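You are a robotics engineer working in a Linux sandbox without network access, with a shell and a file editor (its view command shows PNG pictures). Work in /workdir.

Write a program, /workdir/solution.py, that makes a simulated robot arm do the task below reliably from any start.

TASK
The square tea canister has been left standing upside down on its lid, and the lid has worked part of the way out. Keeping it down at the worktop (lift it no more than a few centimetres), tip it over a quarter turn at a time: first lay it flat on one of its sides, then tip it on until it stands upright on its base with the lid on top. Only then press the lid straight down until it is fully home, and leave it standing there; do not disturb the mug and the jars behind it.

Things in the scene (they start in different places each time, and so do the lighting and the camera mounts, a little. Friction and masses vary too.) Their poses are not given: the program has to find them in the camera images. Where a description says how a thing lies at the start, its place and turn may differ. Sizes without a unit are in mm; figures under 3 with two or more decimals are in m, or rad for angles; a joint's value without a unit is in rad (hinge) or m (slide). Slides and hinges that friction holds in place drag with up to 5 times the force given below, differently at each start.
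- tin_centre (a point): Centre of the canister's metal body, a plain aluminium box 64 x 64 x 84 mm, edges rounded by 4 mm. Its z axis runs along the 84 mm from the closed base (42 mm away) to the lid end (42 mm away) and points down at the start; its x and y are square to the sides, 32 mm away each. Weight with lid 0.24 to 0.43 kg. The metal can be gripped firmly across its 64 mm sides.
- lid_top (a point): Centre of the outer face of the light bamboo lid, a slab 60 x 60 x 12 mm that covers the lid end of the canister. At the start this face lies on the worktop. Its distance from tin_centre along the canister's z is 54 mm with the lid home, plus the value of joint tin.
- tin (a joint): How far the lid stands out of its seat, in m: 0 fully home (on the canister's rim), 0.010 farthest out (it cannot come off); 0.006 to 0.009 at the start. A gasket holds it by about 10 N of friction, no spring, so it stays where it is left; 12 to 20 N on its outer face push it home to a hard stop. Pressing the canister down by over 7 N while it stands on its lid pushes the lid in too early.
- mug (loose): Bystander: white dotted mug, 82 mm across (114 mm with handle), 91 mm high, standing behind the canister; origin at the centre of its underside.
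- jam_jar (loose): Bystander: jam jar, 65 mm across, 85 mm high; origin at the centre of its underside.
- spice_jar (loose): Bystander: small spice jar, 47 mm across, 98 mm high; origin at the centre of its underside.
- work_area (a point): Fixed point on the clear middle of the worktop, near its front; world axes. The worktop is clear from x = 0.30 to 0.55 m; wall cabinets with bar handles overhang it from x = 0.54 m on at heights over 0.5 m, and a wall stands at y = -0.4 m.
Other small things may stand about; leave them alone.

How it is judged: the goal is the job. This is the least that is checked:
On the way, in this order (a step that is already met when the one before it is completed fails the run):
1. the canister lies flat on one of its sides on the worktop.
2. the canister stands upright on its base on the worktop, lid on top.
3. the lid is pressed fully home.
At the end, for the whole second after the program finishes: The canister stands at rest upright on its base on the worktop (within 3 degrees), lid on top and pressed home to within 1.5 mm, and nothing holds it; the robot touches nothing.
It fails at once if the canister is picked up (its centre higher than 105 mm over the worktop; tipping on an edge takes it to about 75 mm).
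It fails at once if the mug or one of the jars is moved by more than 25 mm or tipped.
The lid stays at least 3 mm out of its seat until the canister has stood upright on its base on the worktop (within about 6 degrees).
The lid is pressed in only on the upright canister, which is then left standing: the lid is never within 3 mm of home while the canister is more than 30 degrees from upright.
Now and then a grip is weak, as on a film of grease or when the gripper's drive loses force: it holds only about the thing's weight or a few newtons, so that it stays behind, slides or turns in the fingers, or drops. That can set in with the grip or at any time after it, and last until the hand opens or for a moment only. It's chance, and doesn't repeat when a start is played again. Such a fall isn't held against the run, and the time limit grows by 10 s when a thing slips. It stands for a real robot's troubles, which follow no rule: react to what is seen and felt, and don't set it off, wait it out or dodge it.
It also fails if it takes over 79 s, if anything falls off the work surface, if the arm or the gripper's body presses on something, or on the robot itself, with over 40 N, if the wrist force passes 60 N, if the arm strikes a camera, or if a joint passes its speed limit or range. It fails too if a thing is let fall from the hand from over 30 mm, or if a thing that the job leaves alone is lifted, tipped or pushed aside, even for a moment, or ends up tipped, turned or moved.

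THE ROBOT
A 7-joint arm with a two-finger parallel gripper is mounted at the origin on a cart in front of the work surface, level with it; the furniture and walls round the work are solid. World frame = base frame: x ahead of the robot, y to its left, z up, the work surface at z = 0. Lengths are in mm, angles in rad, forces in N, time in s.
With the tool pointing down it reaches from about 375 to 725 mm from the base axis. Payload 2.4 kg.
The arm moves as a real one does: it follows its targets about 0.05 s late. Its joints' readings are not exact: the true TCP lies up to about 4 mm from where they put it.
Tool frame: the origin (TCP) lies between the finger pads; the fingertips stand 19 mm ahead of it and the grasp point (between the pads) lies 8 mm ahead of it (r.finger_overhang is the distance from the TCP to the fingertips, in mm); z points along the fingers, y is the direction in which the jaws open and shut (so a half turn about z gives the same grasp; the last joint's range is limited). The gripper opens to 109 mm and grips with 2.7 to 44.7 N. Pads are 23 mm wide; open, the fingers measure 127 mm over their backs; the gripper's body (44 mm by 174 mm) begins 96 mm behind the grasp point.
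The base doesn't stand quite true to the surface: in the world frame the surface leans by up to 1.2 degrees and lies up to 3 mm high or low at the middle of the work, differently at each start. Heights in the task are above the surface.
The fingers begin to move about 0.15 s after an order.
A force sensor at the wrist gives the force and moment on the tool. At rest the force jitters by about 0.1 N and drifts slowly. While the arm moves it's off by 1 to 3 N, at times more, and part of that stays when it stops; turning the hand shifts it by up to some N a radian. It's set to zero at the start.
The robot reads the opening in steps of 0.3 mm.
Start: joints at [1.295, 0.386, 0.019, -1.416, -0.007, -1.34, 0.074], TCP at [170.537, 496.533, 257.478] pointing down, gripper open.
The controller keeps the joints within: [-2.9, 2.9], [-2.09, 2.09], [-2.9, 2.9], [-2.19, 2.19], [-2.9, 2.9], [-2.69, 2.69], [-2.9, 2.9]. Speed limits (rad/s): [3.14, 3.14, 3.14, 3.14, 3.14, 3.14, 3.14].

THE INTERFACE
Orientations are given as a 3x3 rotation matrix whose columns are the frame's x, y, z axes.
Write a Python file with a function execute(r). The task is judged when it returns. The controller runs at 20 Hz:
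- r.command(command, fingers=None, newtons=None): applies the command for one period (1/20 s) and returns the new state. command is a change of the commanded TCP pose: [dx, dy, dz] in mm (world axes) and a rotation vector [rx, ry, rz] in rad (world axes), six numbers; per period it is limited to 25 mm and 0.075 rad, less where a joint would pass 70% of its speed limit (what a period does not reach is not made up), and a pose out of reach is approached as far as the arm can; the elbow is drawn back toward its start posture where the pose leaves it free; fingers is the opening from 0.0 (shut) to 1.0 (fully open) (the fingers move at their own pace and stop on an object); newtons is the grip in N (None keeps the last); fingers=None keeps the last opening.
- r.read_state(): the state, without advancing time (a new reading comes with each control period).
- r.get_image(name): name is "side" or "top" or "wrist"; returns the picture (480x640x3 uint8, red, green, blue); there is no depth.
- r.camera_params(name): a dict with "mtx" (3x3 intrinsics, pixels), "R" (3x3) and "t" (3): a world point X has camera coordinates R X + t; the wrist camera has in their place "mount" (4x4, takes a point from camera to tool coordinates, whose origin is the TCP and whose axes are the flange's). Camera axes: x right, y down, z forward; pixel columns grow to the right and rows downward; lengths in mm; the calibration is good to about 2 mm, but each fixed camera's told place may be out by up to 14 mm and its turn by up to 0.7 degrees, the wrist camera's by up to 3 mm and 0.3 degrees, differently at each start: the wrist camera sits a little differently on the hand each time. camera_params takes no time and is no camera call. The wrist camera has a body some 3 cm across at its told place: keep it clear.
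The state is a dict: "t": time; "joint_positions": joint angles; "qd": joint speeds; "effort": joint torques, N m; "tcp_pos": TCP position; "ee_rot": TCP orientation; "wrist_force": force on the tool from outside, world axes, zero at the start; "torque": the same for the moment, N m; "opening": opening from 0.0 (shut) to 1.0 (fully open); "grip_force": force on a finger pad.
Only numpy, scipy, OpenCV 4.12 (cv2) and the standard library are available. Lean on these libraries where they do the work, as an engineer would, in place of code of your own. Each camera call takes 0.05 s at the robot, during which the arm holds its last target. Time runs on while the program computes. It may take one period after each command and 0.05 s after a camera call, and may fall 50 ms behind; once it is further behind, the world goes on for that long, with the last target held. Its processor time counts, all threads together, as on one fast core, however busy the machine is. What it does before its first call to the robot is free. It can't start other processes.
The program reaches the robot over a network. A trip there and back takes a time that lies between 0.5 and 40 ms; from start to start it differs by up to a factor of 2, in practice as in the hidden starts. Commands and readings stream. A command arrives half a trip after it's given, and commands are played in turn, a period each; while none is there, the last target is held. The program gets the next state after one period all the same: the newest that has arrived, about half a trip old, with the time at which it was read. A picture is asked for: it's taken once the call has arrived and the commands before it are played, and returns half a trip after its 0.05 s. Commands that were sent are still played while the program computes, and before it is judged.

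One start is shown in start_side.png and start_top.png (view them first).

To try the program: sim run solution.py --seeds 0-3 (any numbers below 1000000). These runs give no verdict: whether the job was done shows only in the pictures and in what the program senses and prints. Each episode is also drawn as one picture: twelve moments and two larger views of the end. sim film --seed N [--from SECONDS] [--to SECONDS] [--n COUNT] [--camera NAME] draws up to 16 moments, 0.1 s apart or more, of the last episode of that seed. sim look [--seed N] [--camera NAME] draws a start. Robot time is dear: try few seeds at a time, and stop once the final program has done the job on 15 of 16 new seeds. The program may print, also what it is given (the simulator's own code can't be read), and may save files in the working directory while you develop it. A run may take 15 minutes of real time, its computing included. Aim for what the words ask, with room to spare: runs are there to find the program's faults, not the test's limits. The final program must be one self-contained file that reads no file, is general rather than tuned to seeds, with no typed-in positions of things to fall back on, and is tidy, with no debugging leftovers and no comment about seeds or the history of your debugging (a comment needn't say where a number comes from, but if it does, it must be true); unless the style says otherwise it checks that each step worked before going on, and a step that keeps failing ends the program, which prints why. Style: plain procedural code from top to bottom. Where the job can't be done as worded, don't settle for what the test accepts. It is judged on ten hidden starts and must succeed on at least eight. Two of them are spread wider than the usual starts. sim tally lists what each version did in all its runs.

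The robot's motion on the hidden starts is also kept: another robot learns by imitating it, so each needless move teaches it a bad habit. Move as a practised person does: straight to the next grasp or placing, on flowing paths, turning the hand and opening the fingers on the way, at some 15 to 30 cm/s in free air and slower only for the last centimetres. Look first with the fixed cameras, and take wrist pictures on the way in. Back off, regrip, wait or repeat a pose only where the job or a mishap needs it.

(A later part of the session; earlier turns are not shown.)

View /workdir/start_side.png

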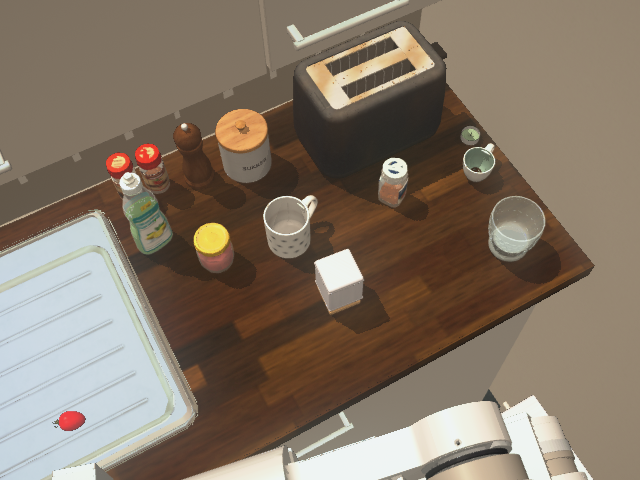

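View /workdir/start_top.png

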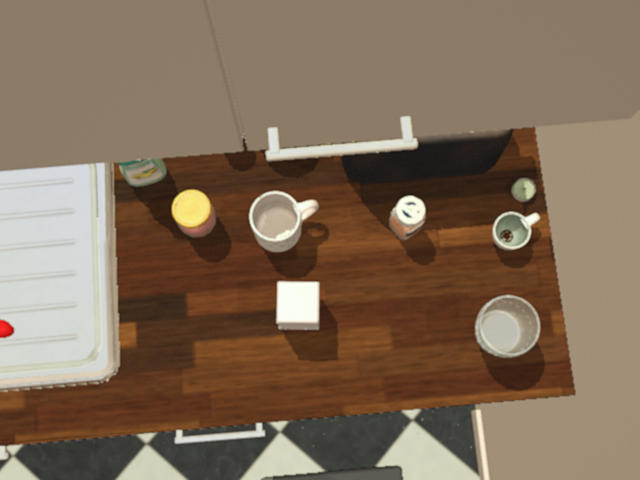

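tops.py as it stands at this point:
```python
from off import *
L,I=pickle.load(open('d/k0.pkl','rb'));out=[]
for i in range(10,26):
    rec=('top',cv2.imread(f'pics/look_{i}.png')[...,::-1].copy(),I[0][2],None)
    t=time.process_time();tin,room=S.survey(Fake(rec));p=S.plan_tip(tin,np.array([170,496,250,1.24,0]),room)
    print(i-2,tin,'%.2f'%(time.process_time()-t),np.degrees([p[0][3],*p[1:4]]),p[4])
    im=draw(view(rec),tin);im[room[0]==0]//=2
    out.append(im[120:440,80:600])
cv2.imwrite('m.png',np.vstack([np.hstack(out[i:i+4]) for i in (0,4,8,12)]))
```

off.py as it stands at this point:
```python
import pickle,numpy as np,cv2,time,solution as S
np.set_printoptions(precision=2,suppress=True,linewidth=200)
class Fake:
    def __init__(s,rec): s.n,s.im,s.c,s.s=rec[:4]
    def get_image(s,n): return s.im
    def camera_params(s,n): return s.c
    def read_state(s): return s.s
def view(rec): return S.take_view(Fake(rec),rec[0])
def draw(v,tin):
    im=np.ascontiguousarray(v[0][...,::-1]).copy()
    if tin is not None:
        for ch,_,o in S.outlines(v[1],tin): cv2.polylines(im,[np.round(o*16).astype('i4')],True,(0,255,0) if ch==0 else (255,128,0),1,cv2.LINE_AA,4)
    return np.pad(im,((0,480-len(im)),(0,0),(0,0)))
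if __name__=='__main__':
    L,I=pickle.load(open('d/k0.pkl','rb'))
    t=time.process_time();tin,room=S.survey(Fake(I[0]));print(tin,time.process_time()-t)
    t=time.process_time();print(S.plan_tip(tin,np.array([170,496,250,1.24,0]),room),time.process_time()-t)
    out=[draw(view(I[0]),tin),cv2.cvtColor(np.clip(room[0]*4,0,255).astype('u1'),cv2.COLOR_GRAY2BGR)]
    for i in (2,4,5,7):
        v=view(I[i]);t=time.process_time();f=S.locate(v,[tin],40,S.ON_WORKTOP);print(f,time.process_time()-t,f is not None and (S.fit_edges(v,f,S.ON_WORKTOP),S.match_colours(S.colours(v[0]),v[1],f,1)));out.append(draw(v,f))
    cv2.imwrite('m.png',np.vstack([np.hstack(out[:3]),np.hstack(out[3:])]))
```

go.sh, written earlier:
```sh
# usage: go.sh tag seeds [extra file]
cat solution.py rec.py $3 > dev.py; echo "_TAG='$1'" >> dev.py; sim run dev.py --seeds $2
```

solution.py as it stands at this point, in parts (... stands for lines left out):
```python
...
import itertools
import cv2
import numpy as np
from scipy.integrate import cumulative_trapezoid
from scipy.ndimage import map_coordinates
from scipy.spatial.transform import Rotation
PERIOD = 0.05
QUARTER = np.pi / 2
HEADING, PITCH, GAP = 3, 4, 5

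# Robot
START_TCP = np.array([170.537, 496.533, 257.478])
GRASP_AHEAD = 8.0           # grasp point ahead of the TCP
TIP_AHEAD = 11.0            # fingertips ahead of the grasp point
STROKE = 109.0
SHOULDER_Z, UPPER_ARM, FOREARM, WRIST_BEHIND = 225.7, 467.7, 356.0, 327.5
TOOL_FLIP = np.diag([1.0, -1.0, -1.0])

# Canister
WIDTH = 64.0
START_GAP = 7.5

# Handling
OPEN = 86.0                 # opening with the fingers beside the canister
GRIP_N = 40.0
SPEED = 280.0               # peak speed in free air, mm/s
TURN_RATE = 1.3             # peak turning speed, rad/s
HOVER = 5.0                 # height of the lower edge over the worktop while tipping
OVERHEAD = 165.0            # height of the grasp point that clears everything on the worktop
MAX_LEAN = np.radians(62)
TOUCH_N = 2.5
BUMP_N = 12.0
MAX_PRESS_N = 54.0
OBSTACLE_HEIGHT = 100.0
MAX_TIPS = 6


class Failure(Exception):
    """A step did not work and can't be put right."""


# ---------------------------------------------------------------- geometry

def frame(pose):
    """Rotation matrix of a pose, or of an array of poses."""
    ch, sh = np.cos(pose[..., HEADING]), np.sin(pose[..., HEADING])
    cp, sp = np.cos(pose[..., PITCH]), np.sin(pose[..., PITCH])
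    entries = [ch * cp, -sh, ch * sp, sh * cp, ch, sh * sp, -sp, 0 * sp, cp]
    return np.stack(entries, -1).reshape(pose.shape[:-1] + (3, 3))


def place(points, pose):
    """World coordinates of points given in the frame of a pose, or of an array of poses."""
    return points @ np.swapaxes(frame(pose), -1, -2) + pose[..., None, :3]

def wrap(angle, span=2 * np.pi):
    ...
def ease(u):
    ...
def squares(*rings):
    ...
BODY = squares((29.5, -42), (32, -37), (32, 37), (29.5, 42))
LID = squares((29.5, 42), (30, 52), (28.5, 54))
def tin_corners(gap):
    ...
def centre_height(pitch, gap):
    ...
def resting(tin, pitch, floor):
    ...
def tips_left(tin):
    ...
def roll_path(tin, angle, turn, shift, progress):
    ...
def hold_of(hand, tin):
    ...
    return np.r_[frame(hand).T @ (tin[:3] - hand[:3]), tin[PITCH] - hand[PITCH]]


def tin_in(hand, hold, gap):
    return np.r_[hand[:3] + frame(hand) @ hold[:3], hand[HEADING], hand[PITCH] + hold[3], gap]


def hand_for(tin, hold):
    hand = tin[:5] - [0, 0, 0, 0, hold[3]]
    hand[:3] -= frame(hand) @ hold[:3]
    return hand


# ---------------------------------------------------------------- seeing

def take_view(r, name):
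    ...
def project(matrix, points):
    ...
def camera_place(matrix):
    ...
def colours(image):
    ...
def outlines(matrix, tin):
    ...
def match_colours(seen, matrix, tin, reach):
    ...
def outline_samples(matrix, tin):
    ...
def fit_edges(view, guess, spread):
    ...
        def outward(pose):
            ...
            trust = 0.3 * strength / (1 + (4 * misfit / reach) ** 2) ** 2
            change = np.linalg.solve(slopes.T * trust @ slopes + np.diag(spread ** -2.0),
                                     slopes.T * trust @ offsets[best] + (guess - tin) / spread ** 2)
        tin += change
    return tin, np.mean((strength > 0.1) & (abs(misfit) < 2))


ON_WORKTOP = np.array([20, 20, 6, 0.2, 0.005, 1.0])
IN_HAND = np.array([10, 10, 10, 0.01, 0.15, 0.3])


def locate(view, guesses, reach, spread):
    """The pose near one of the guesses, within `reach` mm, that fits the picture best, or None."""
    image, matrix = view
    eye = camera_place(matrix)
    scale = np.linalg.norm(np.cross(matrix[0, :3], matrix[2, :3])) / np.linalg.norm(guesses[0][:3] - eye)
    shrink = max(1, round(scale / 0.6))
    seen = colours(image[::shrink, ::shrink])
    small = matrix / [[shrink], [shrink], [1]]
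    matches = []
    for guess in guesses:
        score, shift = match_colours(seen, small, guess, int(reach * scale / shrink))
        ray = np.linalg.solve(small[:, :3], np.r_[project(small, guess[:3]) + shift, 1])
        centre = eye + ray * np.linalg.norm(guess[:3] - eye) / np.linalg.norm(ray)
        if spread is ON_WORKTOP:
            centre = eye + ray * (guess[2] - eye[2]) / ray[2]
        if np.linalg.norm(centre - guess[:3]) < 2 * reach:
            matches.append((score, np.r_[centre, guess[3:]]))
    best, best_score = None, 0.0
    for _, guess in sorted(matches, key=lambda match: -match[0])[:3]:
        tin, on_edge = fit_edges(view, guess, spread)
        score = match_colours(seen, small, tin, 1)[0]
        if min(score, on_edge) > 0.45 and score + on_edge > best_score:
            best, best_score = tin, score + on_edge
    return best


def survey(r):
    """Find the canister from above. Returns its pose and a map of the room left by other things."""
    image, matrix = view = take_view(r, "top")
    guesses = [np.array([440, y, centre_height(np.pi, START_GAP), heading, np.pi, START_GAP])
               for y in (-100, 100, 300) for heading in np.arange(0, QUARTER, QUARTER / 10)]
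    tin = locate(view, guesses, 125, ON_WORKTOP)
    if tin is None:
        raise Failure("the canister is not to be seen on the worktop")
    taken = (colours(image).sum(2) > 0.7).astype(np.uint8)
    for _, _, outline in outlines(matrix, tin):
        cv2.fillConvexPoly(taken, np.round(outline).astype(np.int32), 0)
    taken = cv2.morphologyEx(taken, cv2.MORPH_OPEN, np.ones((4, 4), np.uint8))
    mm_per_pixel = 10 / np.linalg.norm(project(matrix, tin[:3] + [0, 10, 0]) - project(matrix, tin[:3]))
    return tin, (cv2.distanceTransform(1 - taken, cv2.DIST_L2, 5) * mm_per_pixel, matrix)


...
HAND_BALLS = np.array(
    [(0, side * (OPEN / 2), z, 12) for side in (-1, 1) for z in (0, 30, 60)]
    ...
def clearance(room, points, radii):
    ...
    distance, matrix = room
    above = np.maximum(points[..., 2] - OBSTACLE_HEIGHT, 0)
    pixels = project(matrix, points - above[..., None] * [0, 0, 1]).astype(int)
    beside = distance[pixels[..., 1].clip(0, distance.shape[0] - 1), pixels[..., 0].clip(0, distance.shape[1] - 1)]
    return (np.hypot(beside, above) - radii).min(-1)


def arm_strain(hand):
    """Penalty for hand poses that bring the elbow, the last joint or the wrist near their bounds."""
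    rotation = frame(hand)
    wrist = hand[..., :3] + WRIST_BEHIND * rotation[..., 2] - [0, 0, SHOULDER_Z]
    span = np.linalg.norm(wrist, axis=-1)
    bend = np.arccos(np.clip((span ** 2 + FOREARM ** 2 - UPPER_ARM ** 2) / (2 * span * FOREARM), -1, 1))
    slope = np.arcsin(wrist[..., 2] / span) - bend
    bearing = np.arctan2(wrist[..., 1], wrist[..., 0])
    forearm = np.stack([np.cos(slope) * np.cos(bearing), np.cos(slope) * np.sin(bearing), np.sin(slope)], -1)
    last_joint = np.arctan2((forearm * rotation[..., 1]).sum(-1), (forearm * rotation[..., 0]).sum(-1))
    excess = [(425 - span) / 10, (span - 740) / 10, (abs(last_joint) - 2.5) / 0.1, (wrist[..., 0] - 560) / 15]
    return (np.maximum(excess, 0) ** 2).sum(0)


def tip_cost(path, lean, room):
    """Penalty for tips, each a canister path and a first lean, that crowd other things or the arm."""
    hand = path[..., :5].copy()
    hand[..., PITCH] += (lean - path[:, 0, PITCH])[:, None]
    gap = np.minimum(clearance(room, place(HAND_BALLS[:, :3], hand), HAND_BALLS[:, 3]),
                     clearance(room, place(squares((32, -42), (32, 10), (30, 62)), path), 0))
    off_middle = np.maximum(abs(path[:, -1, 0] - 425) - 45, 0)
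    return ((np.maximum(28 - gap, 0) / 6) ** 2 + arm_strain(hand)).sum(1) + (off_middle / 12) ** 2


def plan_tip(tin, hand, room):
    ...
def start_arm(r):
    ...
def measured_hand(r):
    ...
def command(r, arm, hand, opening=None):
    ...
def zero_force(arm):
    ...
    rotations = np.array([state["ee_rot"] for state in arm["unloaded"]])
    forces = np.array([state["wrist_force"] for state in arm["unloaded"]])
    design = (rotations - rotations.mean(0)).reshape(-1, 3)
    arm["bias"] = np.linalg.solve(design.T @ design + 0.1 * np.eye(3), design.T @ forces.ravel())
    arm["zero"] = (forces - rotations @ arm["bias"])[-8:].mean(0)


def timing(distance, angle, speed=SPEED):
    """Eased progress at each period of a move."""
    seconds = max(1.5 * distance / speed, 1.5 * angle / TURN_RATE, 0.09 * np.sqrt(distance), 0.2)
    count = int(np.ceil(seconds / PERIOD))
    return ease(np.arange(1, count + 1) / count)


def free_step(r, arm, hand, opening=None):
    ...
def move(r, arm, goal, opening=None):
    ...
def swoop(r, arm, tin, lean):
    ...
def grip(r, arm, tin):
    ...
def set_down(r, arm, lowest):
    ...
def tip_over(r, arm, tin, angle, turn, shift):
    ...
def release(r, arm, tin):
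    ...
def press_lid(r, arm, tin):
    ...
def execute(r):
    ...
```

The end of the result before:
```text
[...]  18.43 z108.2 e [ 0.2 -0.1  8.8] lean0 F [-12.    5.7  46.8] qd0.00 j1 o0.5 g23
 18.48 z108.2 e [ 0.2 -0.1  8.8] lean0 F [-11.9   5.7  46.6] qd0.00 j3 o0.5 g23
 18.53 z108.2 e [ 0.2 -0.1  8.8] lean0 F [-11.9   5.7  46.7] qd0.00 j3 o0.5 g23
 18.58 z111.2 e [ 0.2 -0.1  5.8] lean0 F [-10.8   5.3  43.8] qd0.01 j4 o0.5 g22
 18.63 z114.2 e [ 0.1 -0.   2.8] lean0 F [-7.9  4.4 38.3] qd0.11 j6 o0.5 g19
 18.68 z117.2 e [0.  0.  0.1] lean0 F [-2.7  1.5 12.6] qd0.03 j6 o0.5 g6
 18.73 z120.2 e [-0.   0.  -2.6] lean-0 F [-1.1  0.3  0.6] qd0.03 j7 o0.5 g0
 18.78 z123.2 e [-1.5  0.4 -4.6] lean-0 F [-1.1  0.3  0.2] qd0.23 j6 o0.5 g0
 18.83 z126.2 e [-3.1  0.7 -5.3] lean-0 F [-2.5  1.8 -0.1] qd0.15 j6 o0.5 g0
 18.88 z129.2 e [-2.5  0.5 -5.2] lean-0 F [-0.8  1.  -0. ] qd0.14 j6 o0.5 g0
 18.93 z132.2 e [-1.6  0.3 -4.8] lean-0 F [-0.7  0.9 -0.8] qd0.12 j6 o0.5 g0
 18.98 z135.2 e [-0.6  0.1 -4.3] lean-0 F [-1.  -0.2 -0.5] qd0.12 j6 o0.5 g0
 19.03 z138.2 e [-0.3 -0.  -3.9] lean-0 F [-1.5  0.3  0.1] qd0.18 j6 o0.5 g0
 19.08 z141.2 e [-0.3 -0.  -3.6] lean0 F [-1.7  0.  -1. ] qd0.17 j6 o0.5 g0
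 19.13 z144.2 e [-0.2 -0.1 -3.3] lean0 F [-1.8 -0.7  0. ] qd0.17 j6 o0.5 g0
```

```bash
cd /workdir; python3 - <<'E'
s=open('solution.py').read()
def rep(a,b):
    global s
    assert s.count(a)==1,a
    s=s.replace(a,b)
a=s.index('# Handling');b=s.index('# ---------------------------------------------------------------- geometry')
s=s[:a]+'''# Handling
OPEN = 86.0                 # opening with the fingers beside the canister
GRIP_N = 40.0
SPEED = 290.0               # peak speed in free air, mm/s
TURN_RATE = 1.35            # peak turning speed of the hand, rad/s
JOINT_RATE = 1.8            # peak speed of the first and the last joint, rad/s
HOVER = (4.0, 8.0)          # height of the lower edge over the worktop early and late in a tip
OVERHEAD = 165.0            # height of the grasp point that clears everything on the worktop
MAX_LEAN = np.radians(58)
FLAT = np.radians(4)        # pitch error with which the canister may be set down
TOUCH_N = 2.5
JAM_N = 3.5
BUMP_N = 15.0
MAX_PRESS_N = 55.0
OBSTACLE_HEIGHT = 100.0
MAX_TIPS = 6

# How far each figure of a guessed canister pose may be out
ON_WORKTOP = np.array([20, 20, 6, 0.2, 0.005, 1.5])
IN_HAND = np.array([10, 10, 10, 0.01, 0.15, 0.3])


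class StepFailed(Exception):
    """A step did not work."""


'''+s[b:]
rep('''ON_WORKTOP = np.array([20, 20, 6, 0.2, 0.005, 1.0])
IN_HAND = np.array([10, 10, 10, 0.01, 0.15, 0.3])


def locate(view, guesses, reach, spread):''','''def locate(view, guesses, reach, spread, least=0.45):''')
rep('''        if min(score, on_edge) > 0.45 and score + on_edge > best_score:''','''        if min(score, on_edge) > least and score + on_edge > best_score and abs(tin[2] - guess[2]) < 3 * spread[2]:''')
rep('raise Failure("the canister is not to be seen on the worktop")','raise StepFailed("the canister is not to be seen on the worktop")')
rep('(colours(image).sum(2) > 0.7).astype(np.uint8)','((colours(image)[..., 0] > 0.6) | (image[..., 1] > 125)).astype(np.uint8)')
a=s.index('def arm_strain');b=s.index('def tip_cost')
s=s[:a]+'''def arm_posture(hand):
    """Rough posture for hand poses, elbow up: the wrist as seen from the shoulder, first joint, last joint."""
    rotation = frame(hand)
    wrist = hand[..., :3] + WRIST_BEHIND * rotation[..., 2] - [0, 0, SHOULDER_Z]
    span = np.linalg.norm(wrist, axis=-1)
    bend = np.arccos(np.clip((span ** 2 + FOREARM ** 2 - UPPER_ARM ** 2) / (2 * span * FOREARM), -1, 1))
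    slope = np.arcsin(wrist[..., 2] / span) - bend
    bearing = np.arctan2(wrist[..., 1], wrist[..., 0])
    forearm = np.stack([np.cos(slope) * np.cos(bearing), np.cos(slope) * np.sin(bearing), np.sin(slope)], -1)
    return wrist, bearing, np.arctan2((forearm * rotation[..., 1]).sum(-1), (forearm * rotation[..., 0]).sum(-1))


def arm_strain(hand):
    """Penalty for hand poses near the limits of the elbow or the last joint, the cabinets or the wall."""
    wrist, _, last_joint = arm_posture(hand)
    span = np.linalg.norm(wrist, axis=-1)
    excess = [(425 - span) / 10, (span - 740) / 10, (abs(last_joint) - 2.5) / 0.1,
              (wrist[..., 0] - 560) / 15, (-270 - wrist[..., 1]) / 12]
    return (np.maximum(excess, 0) ** 2).sum(0)


'''+s[b:]
rep('''def hand_for(tin, hold):
    hand = tin[:5] - [0, 0, 0, 0, hold[3]]
    hand[:3] -= frame(hand) @ hold[:3]
    return hand''','''def hand_for(path, hold):
    hand = path[..., :5] - [0, 0, 0, 0, hold[3]]
    hand[..., :3] -= frame(hand) @ hold[:3]
    return hand''')
rep('TOOL_FLIP = np.diag([1.0, -1.0, -1.0])\n','')
a=s.index('def timing(')
s=s[:a]+'''def paced(route, speed=SPEED):
    """Hand poses, one per period, along a route (a function of progress), eased and within the speeds."""
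    poses = route(ease(np.linspace(0, 1, 41)))
    steps = np.diff(poses, axis=0)
    travel = np.linalg.norm(steps[:, :3], axis=1)
    joints = np.diff(np.unwrap(arm_posture(poses)[1:]))
    slowest = max(travel.max() / speed, np.hypot(*steps[:, 3:].T).max() / TURN_RATE, abs(joints).max() / JOINT_RATE)
    count = int(max(len(steps) * slowest, 0.09 * np.sqrt(travel.sum()), 0.2) / PERIOD) + 1
    return route(ease(np.linspace(0, 1, count + 1)))[1:]


def line(start, goal, speed=SPEED):
    return paced(lambda progress: start + np.outer(progress, goal - start), speed)


def free_step(r, arm, hand, opening=None):
    """One period of a move in which nothing should be touched."""
    if np.linalg.norm(command(r, arm, hand, opening)) > BUMP_N:
        raise StepFailed("the hand ran into something")
    arm["unloaded"].append(r.read_state())


def move(r, arm, goal):
    for hand in line(arm["hand"], goal):
        free_step(r, arm, hand)


def holding(r):
    return abs(r.read_state()["opening"] * STROKE - WIDTH) < 4


# ---------------------------------------------------------------- the steps of the job

def swoop(r, arm, tin, lean):
    """Go over the canister and down beside it in one move, correcting by a wrist picture on the way."""
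    if arm["hand"][2] < OVERHEAD - 10:
        move(r, arm, np.r_[arm["hand"][:2], OVERHEAD, arm["hand"][3:]])
    over = np.r_[tin[:2], OVERHEAD, tin[HEADING], lean]
    across = line(arm["hand"], over)
    down = line(over, np.r_[tin[:4], lean], speed=150)
    blended = across[-6:]
    for hand in across[:-6]:
        free_step(r, arm, hand, OPEN)
    found = locate(take_view(r, "wrist"), [tin], 40, ON_WORKTOP)
    if found is None:
        raise StepFailed("the wrist camera does not see the canister where it should be")
    down[:len(blended)] += blended - over
    down += np.outer(ease(np.arange(1, len(down) + 1) / 10), np.r_[(found - tin)[:4], 0])
    for hand in down:
        free_step(r, arm, hand, OPEN)
    return found


def between_fingers(hand, tin):
    ahead, aside, above = hold_of(hand, tin)[:3]
    return abs(aside) < 8 and np.hypot(ahead, above) < 60 and abs(hand[HEADING] - tin[HEADING]) < 0.15


def grip(r, arm, tin):
    """Close on the canister. Returns its pose as seen between the jaws."""
    for _ in range(2):  # the fingers have not started yet
        free_step(r, arm, arm["hand"], 0.0)
    zero_force(arm)
    for _ in range(10):
        command(r, arm, arm["hand"])
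        if holding(r) and r.read_state()["grip_force"] > GRIP_N / 2:
            break
    found = locate(take_view(r, "wrist"), [tin], 15, ON_WORKTOP)
    if found is None or not holding(r):
        raise StepFailed("the jaws did not close on the canister's sides")
    return found


def roll_route(arm, hold, gap, floor, pitch, turn, shift):
    """The hand's route that rolls the held canister to the given pitch, just clear of the worktop."""
    tin = tin_in(arm["hand"], hold, gap)
    clear = tin[2] - resting(tin, tin[PITCH], floor)[2]
    last_hover = HOVER[0] if np.cos(pitch) < -0.5 else HOVER[1]

    def route(progress):
        path = roll_path(tin, pitch - tin[PITCH], turn, shift, progress)
        path[:, 2] += (HOVER[0] - clear) * ease(np.sqrt(progress) / 0.2) + (last_hover - HOVER[0]) * progress
        return hand_for(path, hold)

    return route


def roll(r, arm, route):
    """Follow the route until the canister jams on the worktop or is lost. Returns the share left undone."""
    poses = paced(route)
    for i, hand in enumerate(poses):
        step = hand - arm["hand"]
        if command(r, arm, hand, 0.0)[2] > JAM_N or not holding(r):
            step[2] = 0
            for share, rise in ((0.5, 3), (0.2, 2), (0, 0), (0, 0), (0, 0)):
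                command(r, arm, arm["hand"] + share * step + [0, 0, rise, 0, 0])
            return 1 - ease((i + 1) / len(poses))
    return 0.0


def check_hold(r, hold, gap):
    """Look how the canister sits in the hand now. Returns the same hold unless it has slipped."""
    view = take_view(r, "wrist")
    hand = measured_hand(r)
    expected = tin_in(hand, hold, gap)
    found = locate(view, [expected], 10, IN_HAND, least=0.6)
    if found is not None and np.linalg.norm((found - expected)[:3]) < 3 and abs((found - expected)[PITCH]) < FLAT:
        return hold
    guesses = [tin_in(hand, hold + [0, 0, depth, slip], gap)
               for depth in (-20, 0, 20) for slip in np.radians(np.arange(-96, 97, 12))]
    found = locate(view, guesses, 40, IN_HAND)
    return None if found is None else hold_of(hand, found)


def set_down(r, arm, tin, floor):
    """Lower the held canister until the worktop takes its weight."""
    lowest = max(arm["hand"][2] - tin[2] + resting(tin, tin[PITCH], floor)[2] - 10, floor + 20)
    step = 0.4 if tips_left(tin) == 2 else 1.1
    while arm["hand"][2] > lowest and holding(r):
        if command(r, arm, arm["hand"] - [0, 0, step, 0, 0])[2] > TOUCH_N:
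            return


def tip_over(r, arm, tin, angle, turn, shift):
    """Roll the gripped canister a quarter turn and set it down. Returns its pose as last known.

    If it slips it is rolled on from where it is, or back if the hand can't follow that far."""
    gap, first = tin[GAP], tin[PITCH]
    hold = hold_of(measured_hand(r), tin)
    floor = tin_in(arm["hand"], hold, gap)[2] - centre_height(first, gap)
    route = roll_route(arm, hold, gap, floor, first + angle, turn, shift)
    for _ in range(3):
        undone = roll(r, arm, route)
        seen = check_hold(r, hold, gap) if holding(r) else None
        if seen is None:
            print("The canister has slipped out of the grip.")
            return tin_in(arm["hand"], hold, gap)
        if seen is not hold:
            print("The canister has slipped in the grip.")
        hold = seen
        tin = tin_in(arm["hand"], hold, gap)
        if abs(wrap(tin[PITCH], QUARTER)) < FLAT:
            break
        turn, shift = undone * turn, undone * shift
        route = roll_route(arm, hold, gap, floor, first + angle, turn, shift)
        onward = route(np.linspace(0, 1, 10))
        if abs(onward[-1, PITCH]) > MAX_LEAN or onward[:, 2].min() < floor + 28:
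            route = roll_route(arm, hold, gap, floor, first, 0.0, np.zeros(2))
    set_down(r, arm, tin, floor)
    return tin_in(arm["hand"], hold, gap)


def release(r, arm, tin, before):
    """Open the fingers and look on which face the canister rests."""
    for _ in range(16):
        command(r, arm, arm["hand"], OPEN)
        if r.read_state()["opening"] * STROKE > OPEN - 8:
            break
    floor = before[2] - centre_height(before[PITCH], before[GAP])
    guesses = [resting(tin, before[PITCH] + quarters * QUARTER, floor) for quarters in (-1, 0, 1)]
    found = locate(take_view(r, "wrist"), guesses, 30, ON_WORKTOP, least=0.55)
    if found is None:
        raise StepFailed("the canister is not at rest between the fingers")
    return found


def find_again(r, arm, tin):
    """After a mishap: let go, rise, and search the worktop round the hand with the wrist camera."""
    for _ in range(8):
        command(r, arm, arm["hand"], OPEN)
    middle = (arm["hand"][:2] + tin[:2]) / 2
    lookout = np.r_[arm["hand"][:2], max(OVERHEAD, arm["hand"][2]), arm["hand"][HEADING], 0]
    for hand in line(arm["hand"], lookout):
        command(r, arm, hand)
    for _ in range(3):
        command(r, arm, lookout)
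    floor = tin[2] - centre_height(tin[PITCH], tin[GAP])
    guesses = [resting(np.r_[middle, 0, heading, 0, tin[GAP]], pitch, floor)
               for heading in np.radians(np.arange(0, 180, 12)) for pitch in np.arange(4) * QUARTER]
    found = locate(take_view(r, "wrist"), guesses, 110, ON_WORKTOP)
    if found is None:
        raise StepFailed("the canister is lost from sight")
    return found


def stand_upright(r, arm):
    """Tip the canister until it stands on its base. Returns its pose."""
    tin, room = survey(r)
    for _ in range(MAX_TIPS):
        tin, lean, angle, turn, shift = plan_tip(tin, arm["hand"], room)
        try:
            if between_fingers(arm["hand"], tin):
                move(r, arm, np.r_[tin[:4], lean])
            else:
                found = swoop(r, arm, tin, lean)
                room[1][:, 3] -= room[1][:, :2] @ (found - tin)[:2]  # the top camera is out by this much
                tin = found
            tin = grip(r, arm, tin)
            tin = release(r, arm, tip_over(r, arm, tin, angle, turn, shift), tin)
        except StepFailed as why:
            print(f"Looking again: {why}.")
            tin = find_again(r, arm, tin)
        print("The canister", ("stands on its base.", "lies on its side.", "stands on its lid.")[tips_left(tin)])
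        if tips_left(tin) == 0:
            return tin
    raise StepFailed(f"the canister is not upright after {MAX_TIPS} tries")


def push_down(r, arm, lowest, gap):
    """Push until the lid has slid in and the force climbs at its stop. Returns how far it went in."""
    touched, depth, force, drag = None, 0.0, np.zeros(3), []
    while np.linalg.norm(force) < MAX_PRESS_N and measured_hand(r)[2] > lowest:
        force = command(r, arm, arm["hand"] - [0, 0, 0.7 if force[2] < 36 else 0.25, 0, 0])
        if force[2] < TOUCH_N:
            touched = None
            continue
        if touched is None:
            touched = measured_hand(r)[2]
        depth = touched - measured_hand(r)[2]
        if 1 < depth < gap - 2:
            drag.append(force[2])
        if drag and depth > gap - 1.5 and force[2] > np.median(drag) + 10:
            break
    print(f"The lid stood out {gap:.1f} mm and went in {depth:.1f} mm, with {force[2]:.0f} N at the end.")
    return depth


def press_lid(r, arm, tin):
    """Rise, shutting the fingers on the way, press the lid home with the fingertips and withdraw."""
    on_lid = tin[2] + 54 + tin[GAP] + TIP_AHEAD
    above = np.r_[tin[:2], on_lid + 18, arm["hand"][HEADING], 0]
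    for hand in line(arm["hand"], above):
        free_step(r, arm, hand, 0.0 if hand[2] > on_lid else OPEN)
    for hand in above - np.outer(np.cumsum([0.3, 0.7, 1.1, 1.4, 1.5, 1.5, 1.4, 1.2, 1.0, 0.9]), [0, 0, 1, 0, 0]):
        free_step(r, arm, hand, 0.0)
    zero_force(arm)
    depth = push_down(r, arm, on_lid - tin[GAP] - 12, tin[GAP])
    for hand in line(arm["hand"], above + [0, 0, 5, 0, 0]):
        command(r, arm, hand)
    if depth < tin[GAP] - 1.5:
        raise StepFailed("the lid does not go home")
    if locate(take_view(r, "wrist"), [np.r_[tin[:5], 0]], 15, ON_WORKTOP) is None:
        raise StepFailed("the canister is not seen upright after the press")


def execute(r):
    arm = start_arm(r)
    try:
        press_lid(r, arm, stand_upright(r, arm))
    except StepFailed as why:
        print(f"Stopped: {why}.")
    else:
        print("Done: the canister stands upright with its lid home.")
'''
open('solution.py','w').write(s)
E
cat >> rec.py <<'E'
_locate=locate; _plan=plan_tip; _roll=roll
def locate(view,guesses,reach,spread,least=0.45):
    f=_locate(view,guesses,reach,spread,least)
    if f is None: print('  loc none',len(guesses))
    else: print('  loc n=%d'%len(guesses),f,'d',(f-guesses[0]) if len(guesses)==1 else '','edge %.2f col %.2f'%(fit_edges(view,f,spread)[1],match_colours(colours(view[0][::2,::2]),view[1]/[[2],[2],[1]],f,1)[0]) if 0 else '')
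    return f
def plan_tip(*a):
    p=_plan(*a); print('  plan',np.degrees([p[0][3],*p[1:4]]).round(),p[4]); return p
def roll(r,*a):
    u=_roll(r,*a)
    if u: print('  roll undone',u,'t',r.read_state()['t'])
    return u
E
export OMP_NUM_THREADS=1 OPENBLAS_NUM_THREADS=1; python3 tops.py; cat > chk.py <<'E'
from off import *
import sys
L,I=pickle.load(open(sys.argv[1],'rb'))
for c,f,s in L[::15]:
    h=S.measured_hand(Fake((0,0,0,s)));w,b,q7=S.arm_posture(h);print(h,s['joint_positions'],'%.2f %.2f span %.0f'%(b,q7,np.linalg.norm(w)))
E
python3 chk.py d/a_421893.pkl
```

View /workdir/m.png

```text
8 [429.29 103.76  61.92   1.06   3.14   7.5 ] 0.24 [ 60.89  55.   -90.    35.  ] [30. 30.]
9 [506.14  93.    61.45   1.43   3.14   7.5 ] 0.23 [ 81.78  35.   -90.     0.  ] [-30.  30.]
10 [462.84 161.35  61.59   0.62   3.14   7.5 ] 0.23 [125.37  45.   -90.   -35.  ] [-30.   0.]
11 [434.37  77.24  61.42   0.85   3.14   7.5 ] 0.24 [ 48.79  45.   -90.    35.  ] [60. 30.]
12 [555.44 240.02  62.1    1.41   3.14   7.5 ] 0.23 [ 80.95  35.   -90.     0.  ] [-60. -60.]
13 [498.47 222.17  61.88   1.41   3.14   7.5 ] 0.23 [ 80.64  35.   -90.    18.  ] [-30. -30.]
14 [494.71 -67.24  61.97   1.45   3.14   7.5 ] 0.24 [ 82.81 -35.    90.    18.  ] [-30.   0.]
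15 [477.48 109.33  61.52   1.13   3.14   7.5 ] 0.23 [ 64.91  35.   -90.    35.  ] [0. 0.]
16 [520.16  91.81  61.76  -0.01   3.14   7.5 ] 0.22 [ 89.38  35.   -90.     0.  ] [-60.  30.]
17 [478.97  81.63  62.33   0.13   3.14   7.5 ] 0.23 [ 97.2  45.  -90.  -18. ] [ 0. 30.]
18 [499.2    7.9   61.92   0.03   3.14   7.5 ] 0.23 [ 91.6 -45.   90.    0. ] [-60. -60.]
19 [433.91 168.6   61.46   0.36   3.14   7.5 ] 0.22 [110.65  45.   -90.   -18.  ] [0. 0.]
20 [459.12  -2.06  62.31  -0.02   3.14   7.5 ] 0.22 [ 89.11 -45.    90.    18.  ] [0. 0.]
21 [489.81 107.95  61.61   0.62   3.14   7.5 ] 0.22 [125.69  55.   -90.   -55.  ] [-30.   0.]
22 [502.35  17.4   62.18   0.26   3.14   7.5 ] 0.21 [104.95 -45.    90.     0.  ] [-30. -60.]
23 [513.6  149.25  61.77   1.36   3.14   7.5 ] 0.22 [ 78.13  35.   -90.    18.  ] [-30.   0.]
[167.17 497.23 246.9    1.24   0.  ] [ 1.3   0.39  0.02 -1.42 -0.   -1.34  0.08] 1.25 0.00 span 631
[220.61 426.53 236.34   1.23   0.09] [ 1.18  0.37 -0.02 -1.49  0.   -1.38 -0.06] 1.10 -0.12 span 612
[329.38 274.51 209.71   1.2    0.29] [ 0.92  0.42 -0.1  -1.55 -0.07 -1.45 -0.36] 0.78 -0.39 span 594
[438.23 119.41 179.83   1.17   0.51] [ 0.64  0.58 -0.15 -1.48 -0.22 -1.49 -0.61] 0.49 -0.60 span 615
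[492.11  42.11 159.84   1.15   0.61] [ 0.51  0.7  -0.16 -1.39 -0.32 -1.5  -0.7 ] 0.36 -0.68 span 640
[486.08  39.15  77.9    1.14   0.61] [ 0.5   0.79 -0.15 -1.49 -0.32 -1.34 -0.62] 0.36 -0.60 span 614
[484.76  36.91  74.17   1.15   0.57] [ 0.48  0.76 -0.13 -1.53 -0.31 -1.29 -0.64] 0.34 -0.62 span 603
[468.49  -5.31  76.94   1.28  -0.09] [-0.04  0.44  0.06 -1.88  0.09 -0.81 -1.34] -0.08 -1.45 span 494
[457.78 -49.33  45.14   1.43  -0.83] [-0.79  0.72  0.37 -1.81  0.62 -1.06 -2.33] -0.60 -2.59 span 514
[461.58 -44.95  36.33   1.46  -0.96] [-0.82  0.82  0.38 -1.75  0.66 -1.14 -2.41] -0.63 -2.67 span 532
[462.29 -47.46  29.61   1.45  -0.95] [-0.81  0.83  0.35 -1.75  0.67 -1.13 -2.42] -0.63 -2.67 span 531
[462.71 -45.15  32.3    1.45  -0.3 ] [-0.29  0.55  0.08 -1.88  0.37 -0.79 -1.94] -0.30 -2.08 span 488
[461.12 -38.84  32.41   1.46   0.56] [ 0.63  0.79 -0.45 -1.82 -0.28 -0.83 -0.97] 0.27 -0.73 span 507
[462.86 -45.14  34.3    1.45   0.79] [ 0.72  0.91 -0.47 -1.77 -0.4  -0.95 -0.8 ] 0.36 -0.57 span 525
[460.45 -61.01  52.15   1.45   0.34] [ 0.36  0.6  -0.27 -1.87 -0.25 -0.79 -1.14] 0.10 -1.04 span 494
[ 452.16 -105.12   56.99    1.45   -0.49] [-0.61  0.58  0.19 -1.79  0.43 -0.99 -2.16] -0.54 -2.34 span 519
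[ 454.88 -109.23   48.15    1.46   -0.78] [-0.8   0.74  0.28 -1.69  0.55 -1.17 -2.35] -0.67 -2.55 span 549
[ 456.1  -110.07   40.09    1.45   -0.78] [-0.79  0.76  0.27 -1.69  0.56 -1.16 -2.36] -0.67 -2.56 span 549
[ 457.51 -108.45  116.42    1.46   -0.14] [-0.28  0.41  0.04 -1.78  0.15 -0.97 -1.79] -0.33 -1.88 span 524
[ 455.84 -114.08  132.03    1.45   -0.  ] [-0.15  0.39 -0.02 -1.78  0.01 -0.98 -1.63] -0.25 -1.70 span 525
[ 456.   -114.47  125.82    1.45    0.  ] [-0.15  0.39 -0.03 -1.79  0.01 -0.96 -1.64] -0.25 -1.70 span 522
[ 456.   -114.36  118.11    1.45    0.  ] [-0.15  0.4  -0.03 -1.8   0.02 -0.94 -1.64] -0.25 -1.70 span 519
[ 456.04 -114.36  112.62    1.45    0.  ] [-0.14  0.41 -0.03 -1.81  0.02 -0.92 -1.64] -0.25 -1.70 span 517
[ 456.17 -114.41  109.08    1.45    0.  ] [-0.14  0.42 -0.04 -1.81  0.02 -0.91 -1.64] -0.25 -1.70 span 515
[ 455.99 -114.32  109.56    1.45   -0.  ] [-0.14  0.42 -0.04 -1.81  0.02 -0.91 -1.64] -0.25 -1.70 span 515
```

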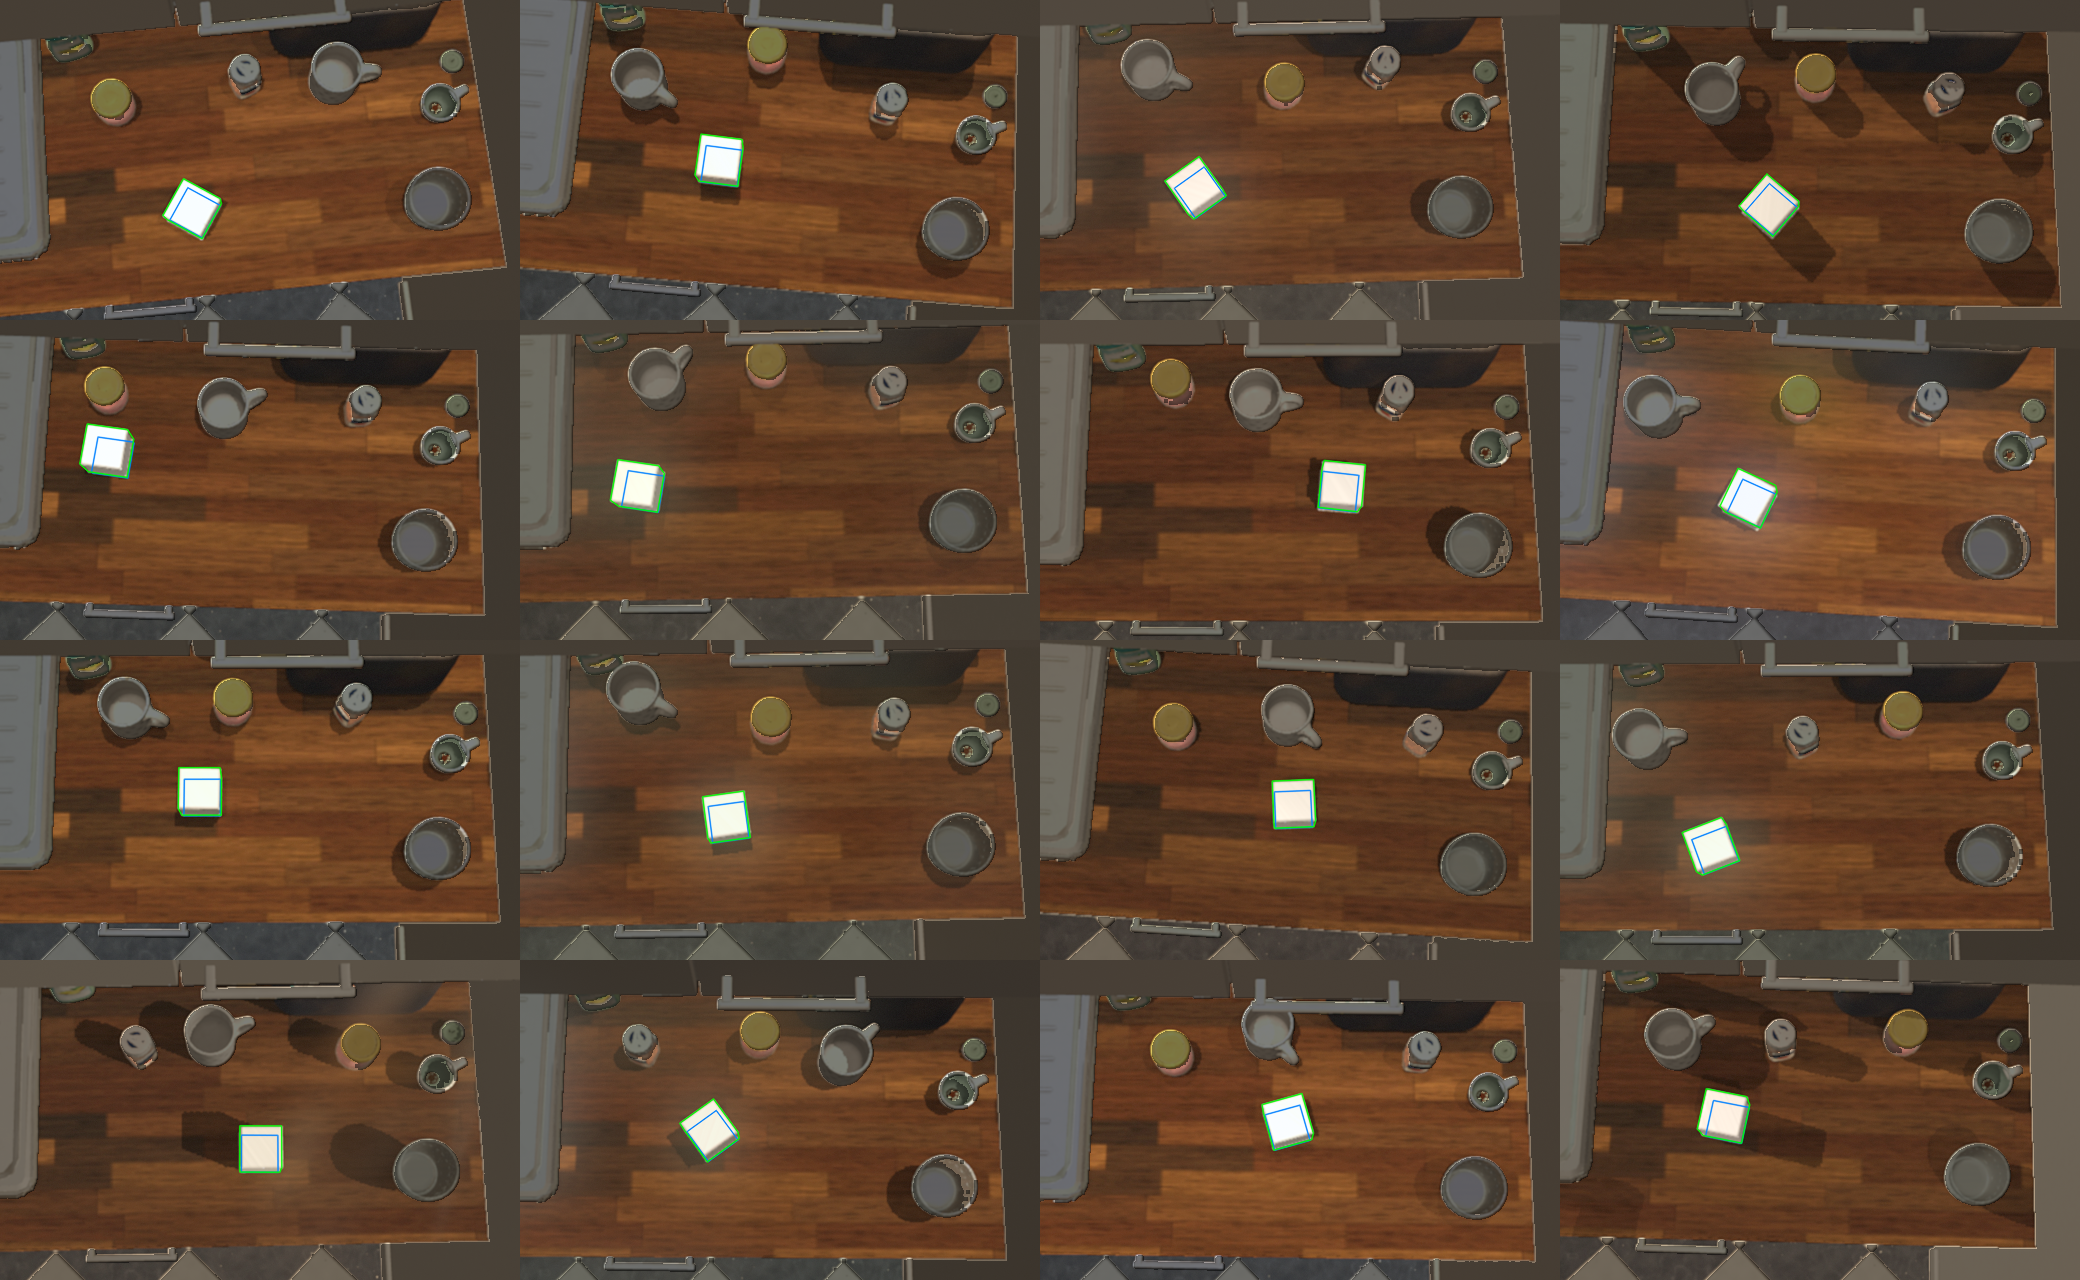

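```bash
cd /workdir; sh go.sh b 3; sh go.sh b 5;  sh go.sh b 11-12
```

```text
seed 3: ran (25.2 s, 0.71 s of it while the program computed)
  peaks (forces smoothed over 0.04 s; joint_speed as a share of its limit): {'wrist_N': 25.98, 'joint_speed': 0.49}
  printed:
    log b_249053
      loc n=30 [531.4  -58.13  62.32   1.41   3.14   7.5 ] d  
      plan [ 81. -35.  90.  35.] [-60. -60.]
      loc n=1 [531.55 -55.6   63.76   1.41  -3.14   7.5 ] d [ 0.16  2.53  1.43  0.   -0.    0.  ] 
      loc n=1 [530.49 -52.78  63.13   1.42  -3.14   7.5 ] d [-1.07  2.82 -0.62  0.   -0.    0.  ] 
      loc n=1 [459.91 -21.26  39.18   2.03  -1.61   7.5 ] d [ 0.04 -0.06 -1.27  0.   -0.03  0.  ] 
      loc n=3 [459.48 -24.42  32.52   1.96  -1.57   7.5 ] d  
    The canister lies on its side.
      plan [112. -35.  90.   0.] [0. 0.]
      loc n=1 [463.32 -32.37  34.29   2.01  -1.57   7.61] d [ 3.84 -7.95  1.77  0.04  0.    0.11] 
      loc none 1
      loc n=51 [439.75  22.14  40.13   1.96  -1.5    7.61] d  
    The canister has slipped in the grip.
      loc none 1
      loc n=51 [442.54  14.96  45.24   1.96  -1.53   7.61] d  
    The canister has slipped in the grip.
      loc n=3 [437.26  22.27  32.03   1.92  -1.57   7.61] d  
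    The canister lies on its side.
      plan [110. -35.  90.   0.] [0. 0.]
      loc none 1
    Looking again: the jaws did not close on the canister's sides.
      loc n=60 [433.25  25.42  40.54   1.94   0.     7.51] d  
    The canister stands on its base.
    The lid stood out 7.5 mm and went in 6.5 mm, with 25 N at the end.
      loc n=1 [433.52  26.41  41.57   1.94  -0.     0.13] d [ 0.28  0.99  1.03  0.   -0.    0.13] 
    Done: the canister stands upright with its lid home.
seed 3 drawn, picture: /workdir/pics/film_5_3.png
1 run
seed 5: ran (18.07 s, 0.29 s of it while the program computed)
  peaks (forces smoothed over 0.04 s; joint_speed as a share of its limit): {'wrist_N': 25.12, 'joint_speed': 0.56}
  printed:
    log b_439155
      loc n=30 [385.26 238.75  62.1    0.42   3.14   7.5 ] d  
      plan [114.  35. -90. -18.] [ 30. -60.]
      loc n=1 [387.4  233.14  66.02   1.96  -3.14   7.98] d [ 2.14 -5.61  3.92 -0.02 -0.    0.48] 
      loc n=1 [384.12 239.32  66.1    1.93  -3.14   7.96] d [-3.27  6.18  0.09 -0.03  0.   -0.02] 
      loc n=1 [437.43  90.64  43.11   1.64  -4.7    7.95] d [ 0.79  0.44 -0.29 -0.    0.01 -0.01] 
      loc n=3 [438.07  93.34  35.27   1.64  -4.71   7.86] d  
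    The canister lies on its side.
      plan [ 94.  35. -90.   0.] [0. 0.]
      loc n=1 [438.46  93.6   33.13   1.64   1.57   8.25] d [ 0.38  0.26 -2.14  0.    0.    0.39] 
      loc n=1 [442.26  19.74  51.35   1.63  -0.     8.26] d [-0.02  0.05  0.04 -0.   -0.01  0.01] 
      loc n=3 [443.48  23.65  43.02   1.62   0.     8.17] d  
    The canister stands on its base.
    The lid stood out 8.2 mm and went in 8.9 mm, with 24 N at the end.
      loc n=1 [441.22  26.14  46.26   1.62  -0.     0.38] d [-2.27  2.49  3.24 -0.   -0.    0.38] 
    Done: the canister stands upright with its lid home.
seed 5 drawn, picture: /workdir/pics/film_6_5.png
1 run
seed 11: ran (24.79 s, 0.6 s of it while the program computed)
  peaks (forces smoothed over 0.04 s; joint_speed as a share of its limit): {'wrist_N': 24.81, 'joint_speed': 0.5}
  printed:
    log b_173376
      loc n=30 [417.05  65.85  62.02   0.89   3.14   7.5 ] d  
      plan [ 51.  45. -90.  55.] [60. 30.]
      loc n=1 [434.3   56.11  59.14   0.85  -3.14   7.05] d [17.25 -9.74 -2.89 -0.04 -0.   -0.45] 
      loc n=1 [434.78  57.63  59.41   0.83  -3.14   6.69] d [ 0.48  1.52  0.27 -0.02 -0.   -0.35] 
      loc n=1 [471.59   2.69  40.52   1.81  -4.68   6.7 ] d [ 1.01 -0.05  1.03 -0.01  0.03  0.01] 
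      loc n=3 [471.3    3.42  26.51   1.79  -4.71   7.13] d  
    The canister lies on its side.
      plan [103.  55. -90. -18.] [0. 0.]
      loc none 1
    Looking again: the jaws did not close on the canister's sides.
      loc n=60 [472.16   4.84  29.64   1.79   1.57   6.82] d  
    The canister lies on its side.
      plan [103.  55. -90. -18.] [0. 0.]
      loc n=1 [471.97   0.39  32.02   1.8    1.57   7.72] d [-0.19 -4.45  2.39  0.    0.    0.89] 
      loc n=1 [470.18   2.66  32.82   1.77   1.57   7.72] d [-1.79  2.28  0.79 -0.03 -0.    0.01] 
      loc n=1 [473.25 -74.33  53.04   1.47   0.04   7.72] d [ 0.45 -2.87  2.12 -0.01  0.04  0.  ] 
      loc n=51 [473.25 -74.33  53.04   1.47   0.04   7.72] d  
    The canister has slipped in the grip.
      loc n=3 [475.77 -69.56  38.93   1.46   0.     7.48] d  
    The canister stands on its base.
    The lid stood out 7.5 mm and went in 6.7 mm, with 25 N at the end.
      loc n=1 [476.32 -68.45  42.29   1.46  -0.     0.29] d [ 0.55  1.1   3.36 -0.   -0.    0.29] 
    Done: the canister stands upright with its lid home.
seed 12: ran (22.05 s, 0.42 s of it while the program computed)
  peaks (forces smoothed over 0.04 s; joint_speed as a share of its limit): {'wrist_N': 24.97, 'joint_speed': 0.49}
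  printed:
    log b_129586
      loc n=30 [531.77 232.47  62.19  -0.09   3.14   7.5 ] d  
      plan [ 85.  35. -90.   0.] [-60. -60.]
      loc n=1 [534.13 216.37  62.68   1.45  -3.14   7.47] d [  2.37 -16.1    0.49  -0.03  -0.    -0.03] 
      loc n=1 [533.28 221.64  64.38   1.41  -3.14   7.04] d [-0.86  5.27  1.71 -0.04  0.   -0.43] 
      roll undone 0.995986384189402 t 4.3
      loc n=1 [532.82 221.05  68.34   1.45  -3.15   7.05] d [ 0.73 -0.52 -0.26 -0.01  0.    0.02] 
      loc n=3 [533.53 220.04  64.43   1.42  -3.14   6.88] d  
    The canister stands on its lid.
      plan [ 81.  35. -90.   0.] [-60. -60.]
      loc n=1 [532.44 220.45  64.42   1.41  -3.14   6.68] d [-1.09  0.41 -0.01 -0.02  0.   -0.2 ] 
      loc n=1 [459.14  71.27  43.65   1.42  -4.7    6.69] d [ 0.55 -0.13  0.09 -0.    0.01  0.01] 
      loc n=3 [460.15  72.42  34.37   1.42  -4.71   6.63] d  
    The canister lies on its side.
      plan [ 81.  55. -90.   0.] [0. 0.]
      loc n=1 [458.3   80.13  35.13   1.37   1.57   6.6 ] d [-1.85  7.71  0.76 -0.05 -0.   -0.03] 
      loc n=1 [447.05   5.72  54.71   1.41  -0.01   6.6 ] d [ 1.79  0.17  0.39 -0.01 -0.02 -0.  ] 
      loc n=3 [448.57   8.67  47.13   1.42  -0.     6.66] d  
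    The canister stands on its base.
    The lid stood out 6.7 mm and went in 7.3 mm, with 25 N at the end.
      loc n=1 [448.29  12.    47.31   1.41  -0.     0.04] d [-0.29  3.32  0.18 -0.01 -0.    0.04] 
    Done: the canister stands upright with its lid home.
seed 11 drawn, picture: /workdir/pics/film_8_11.png
seed 12 drawn, picture: /workdir/pics/film_8_12.png
2 run
```

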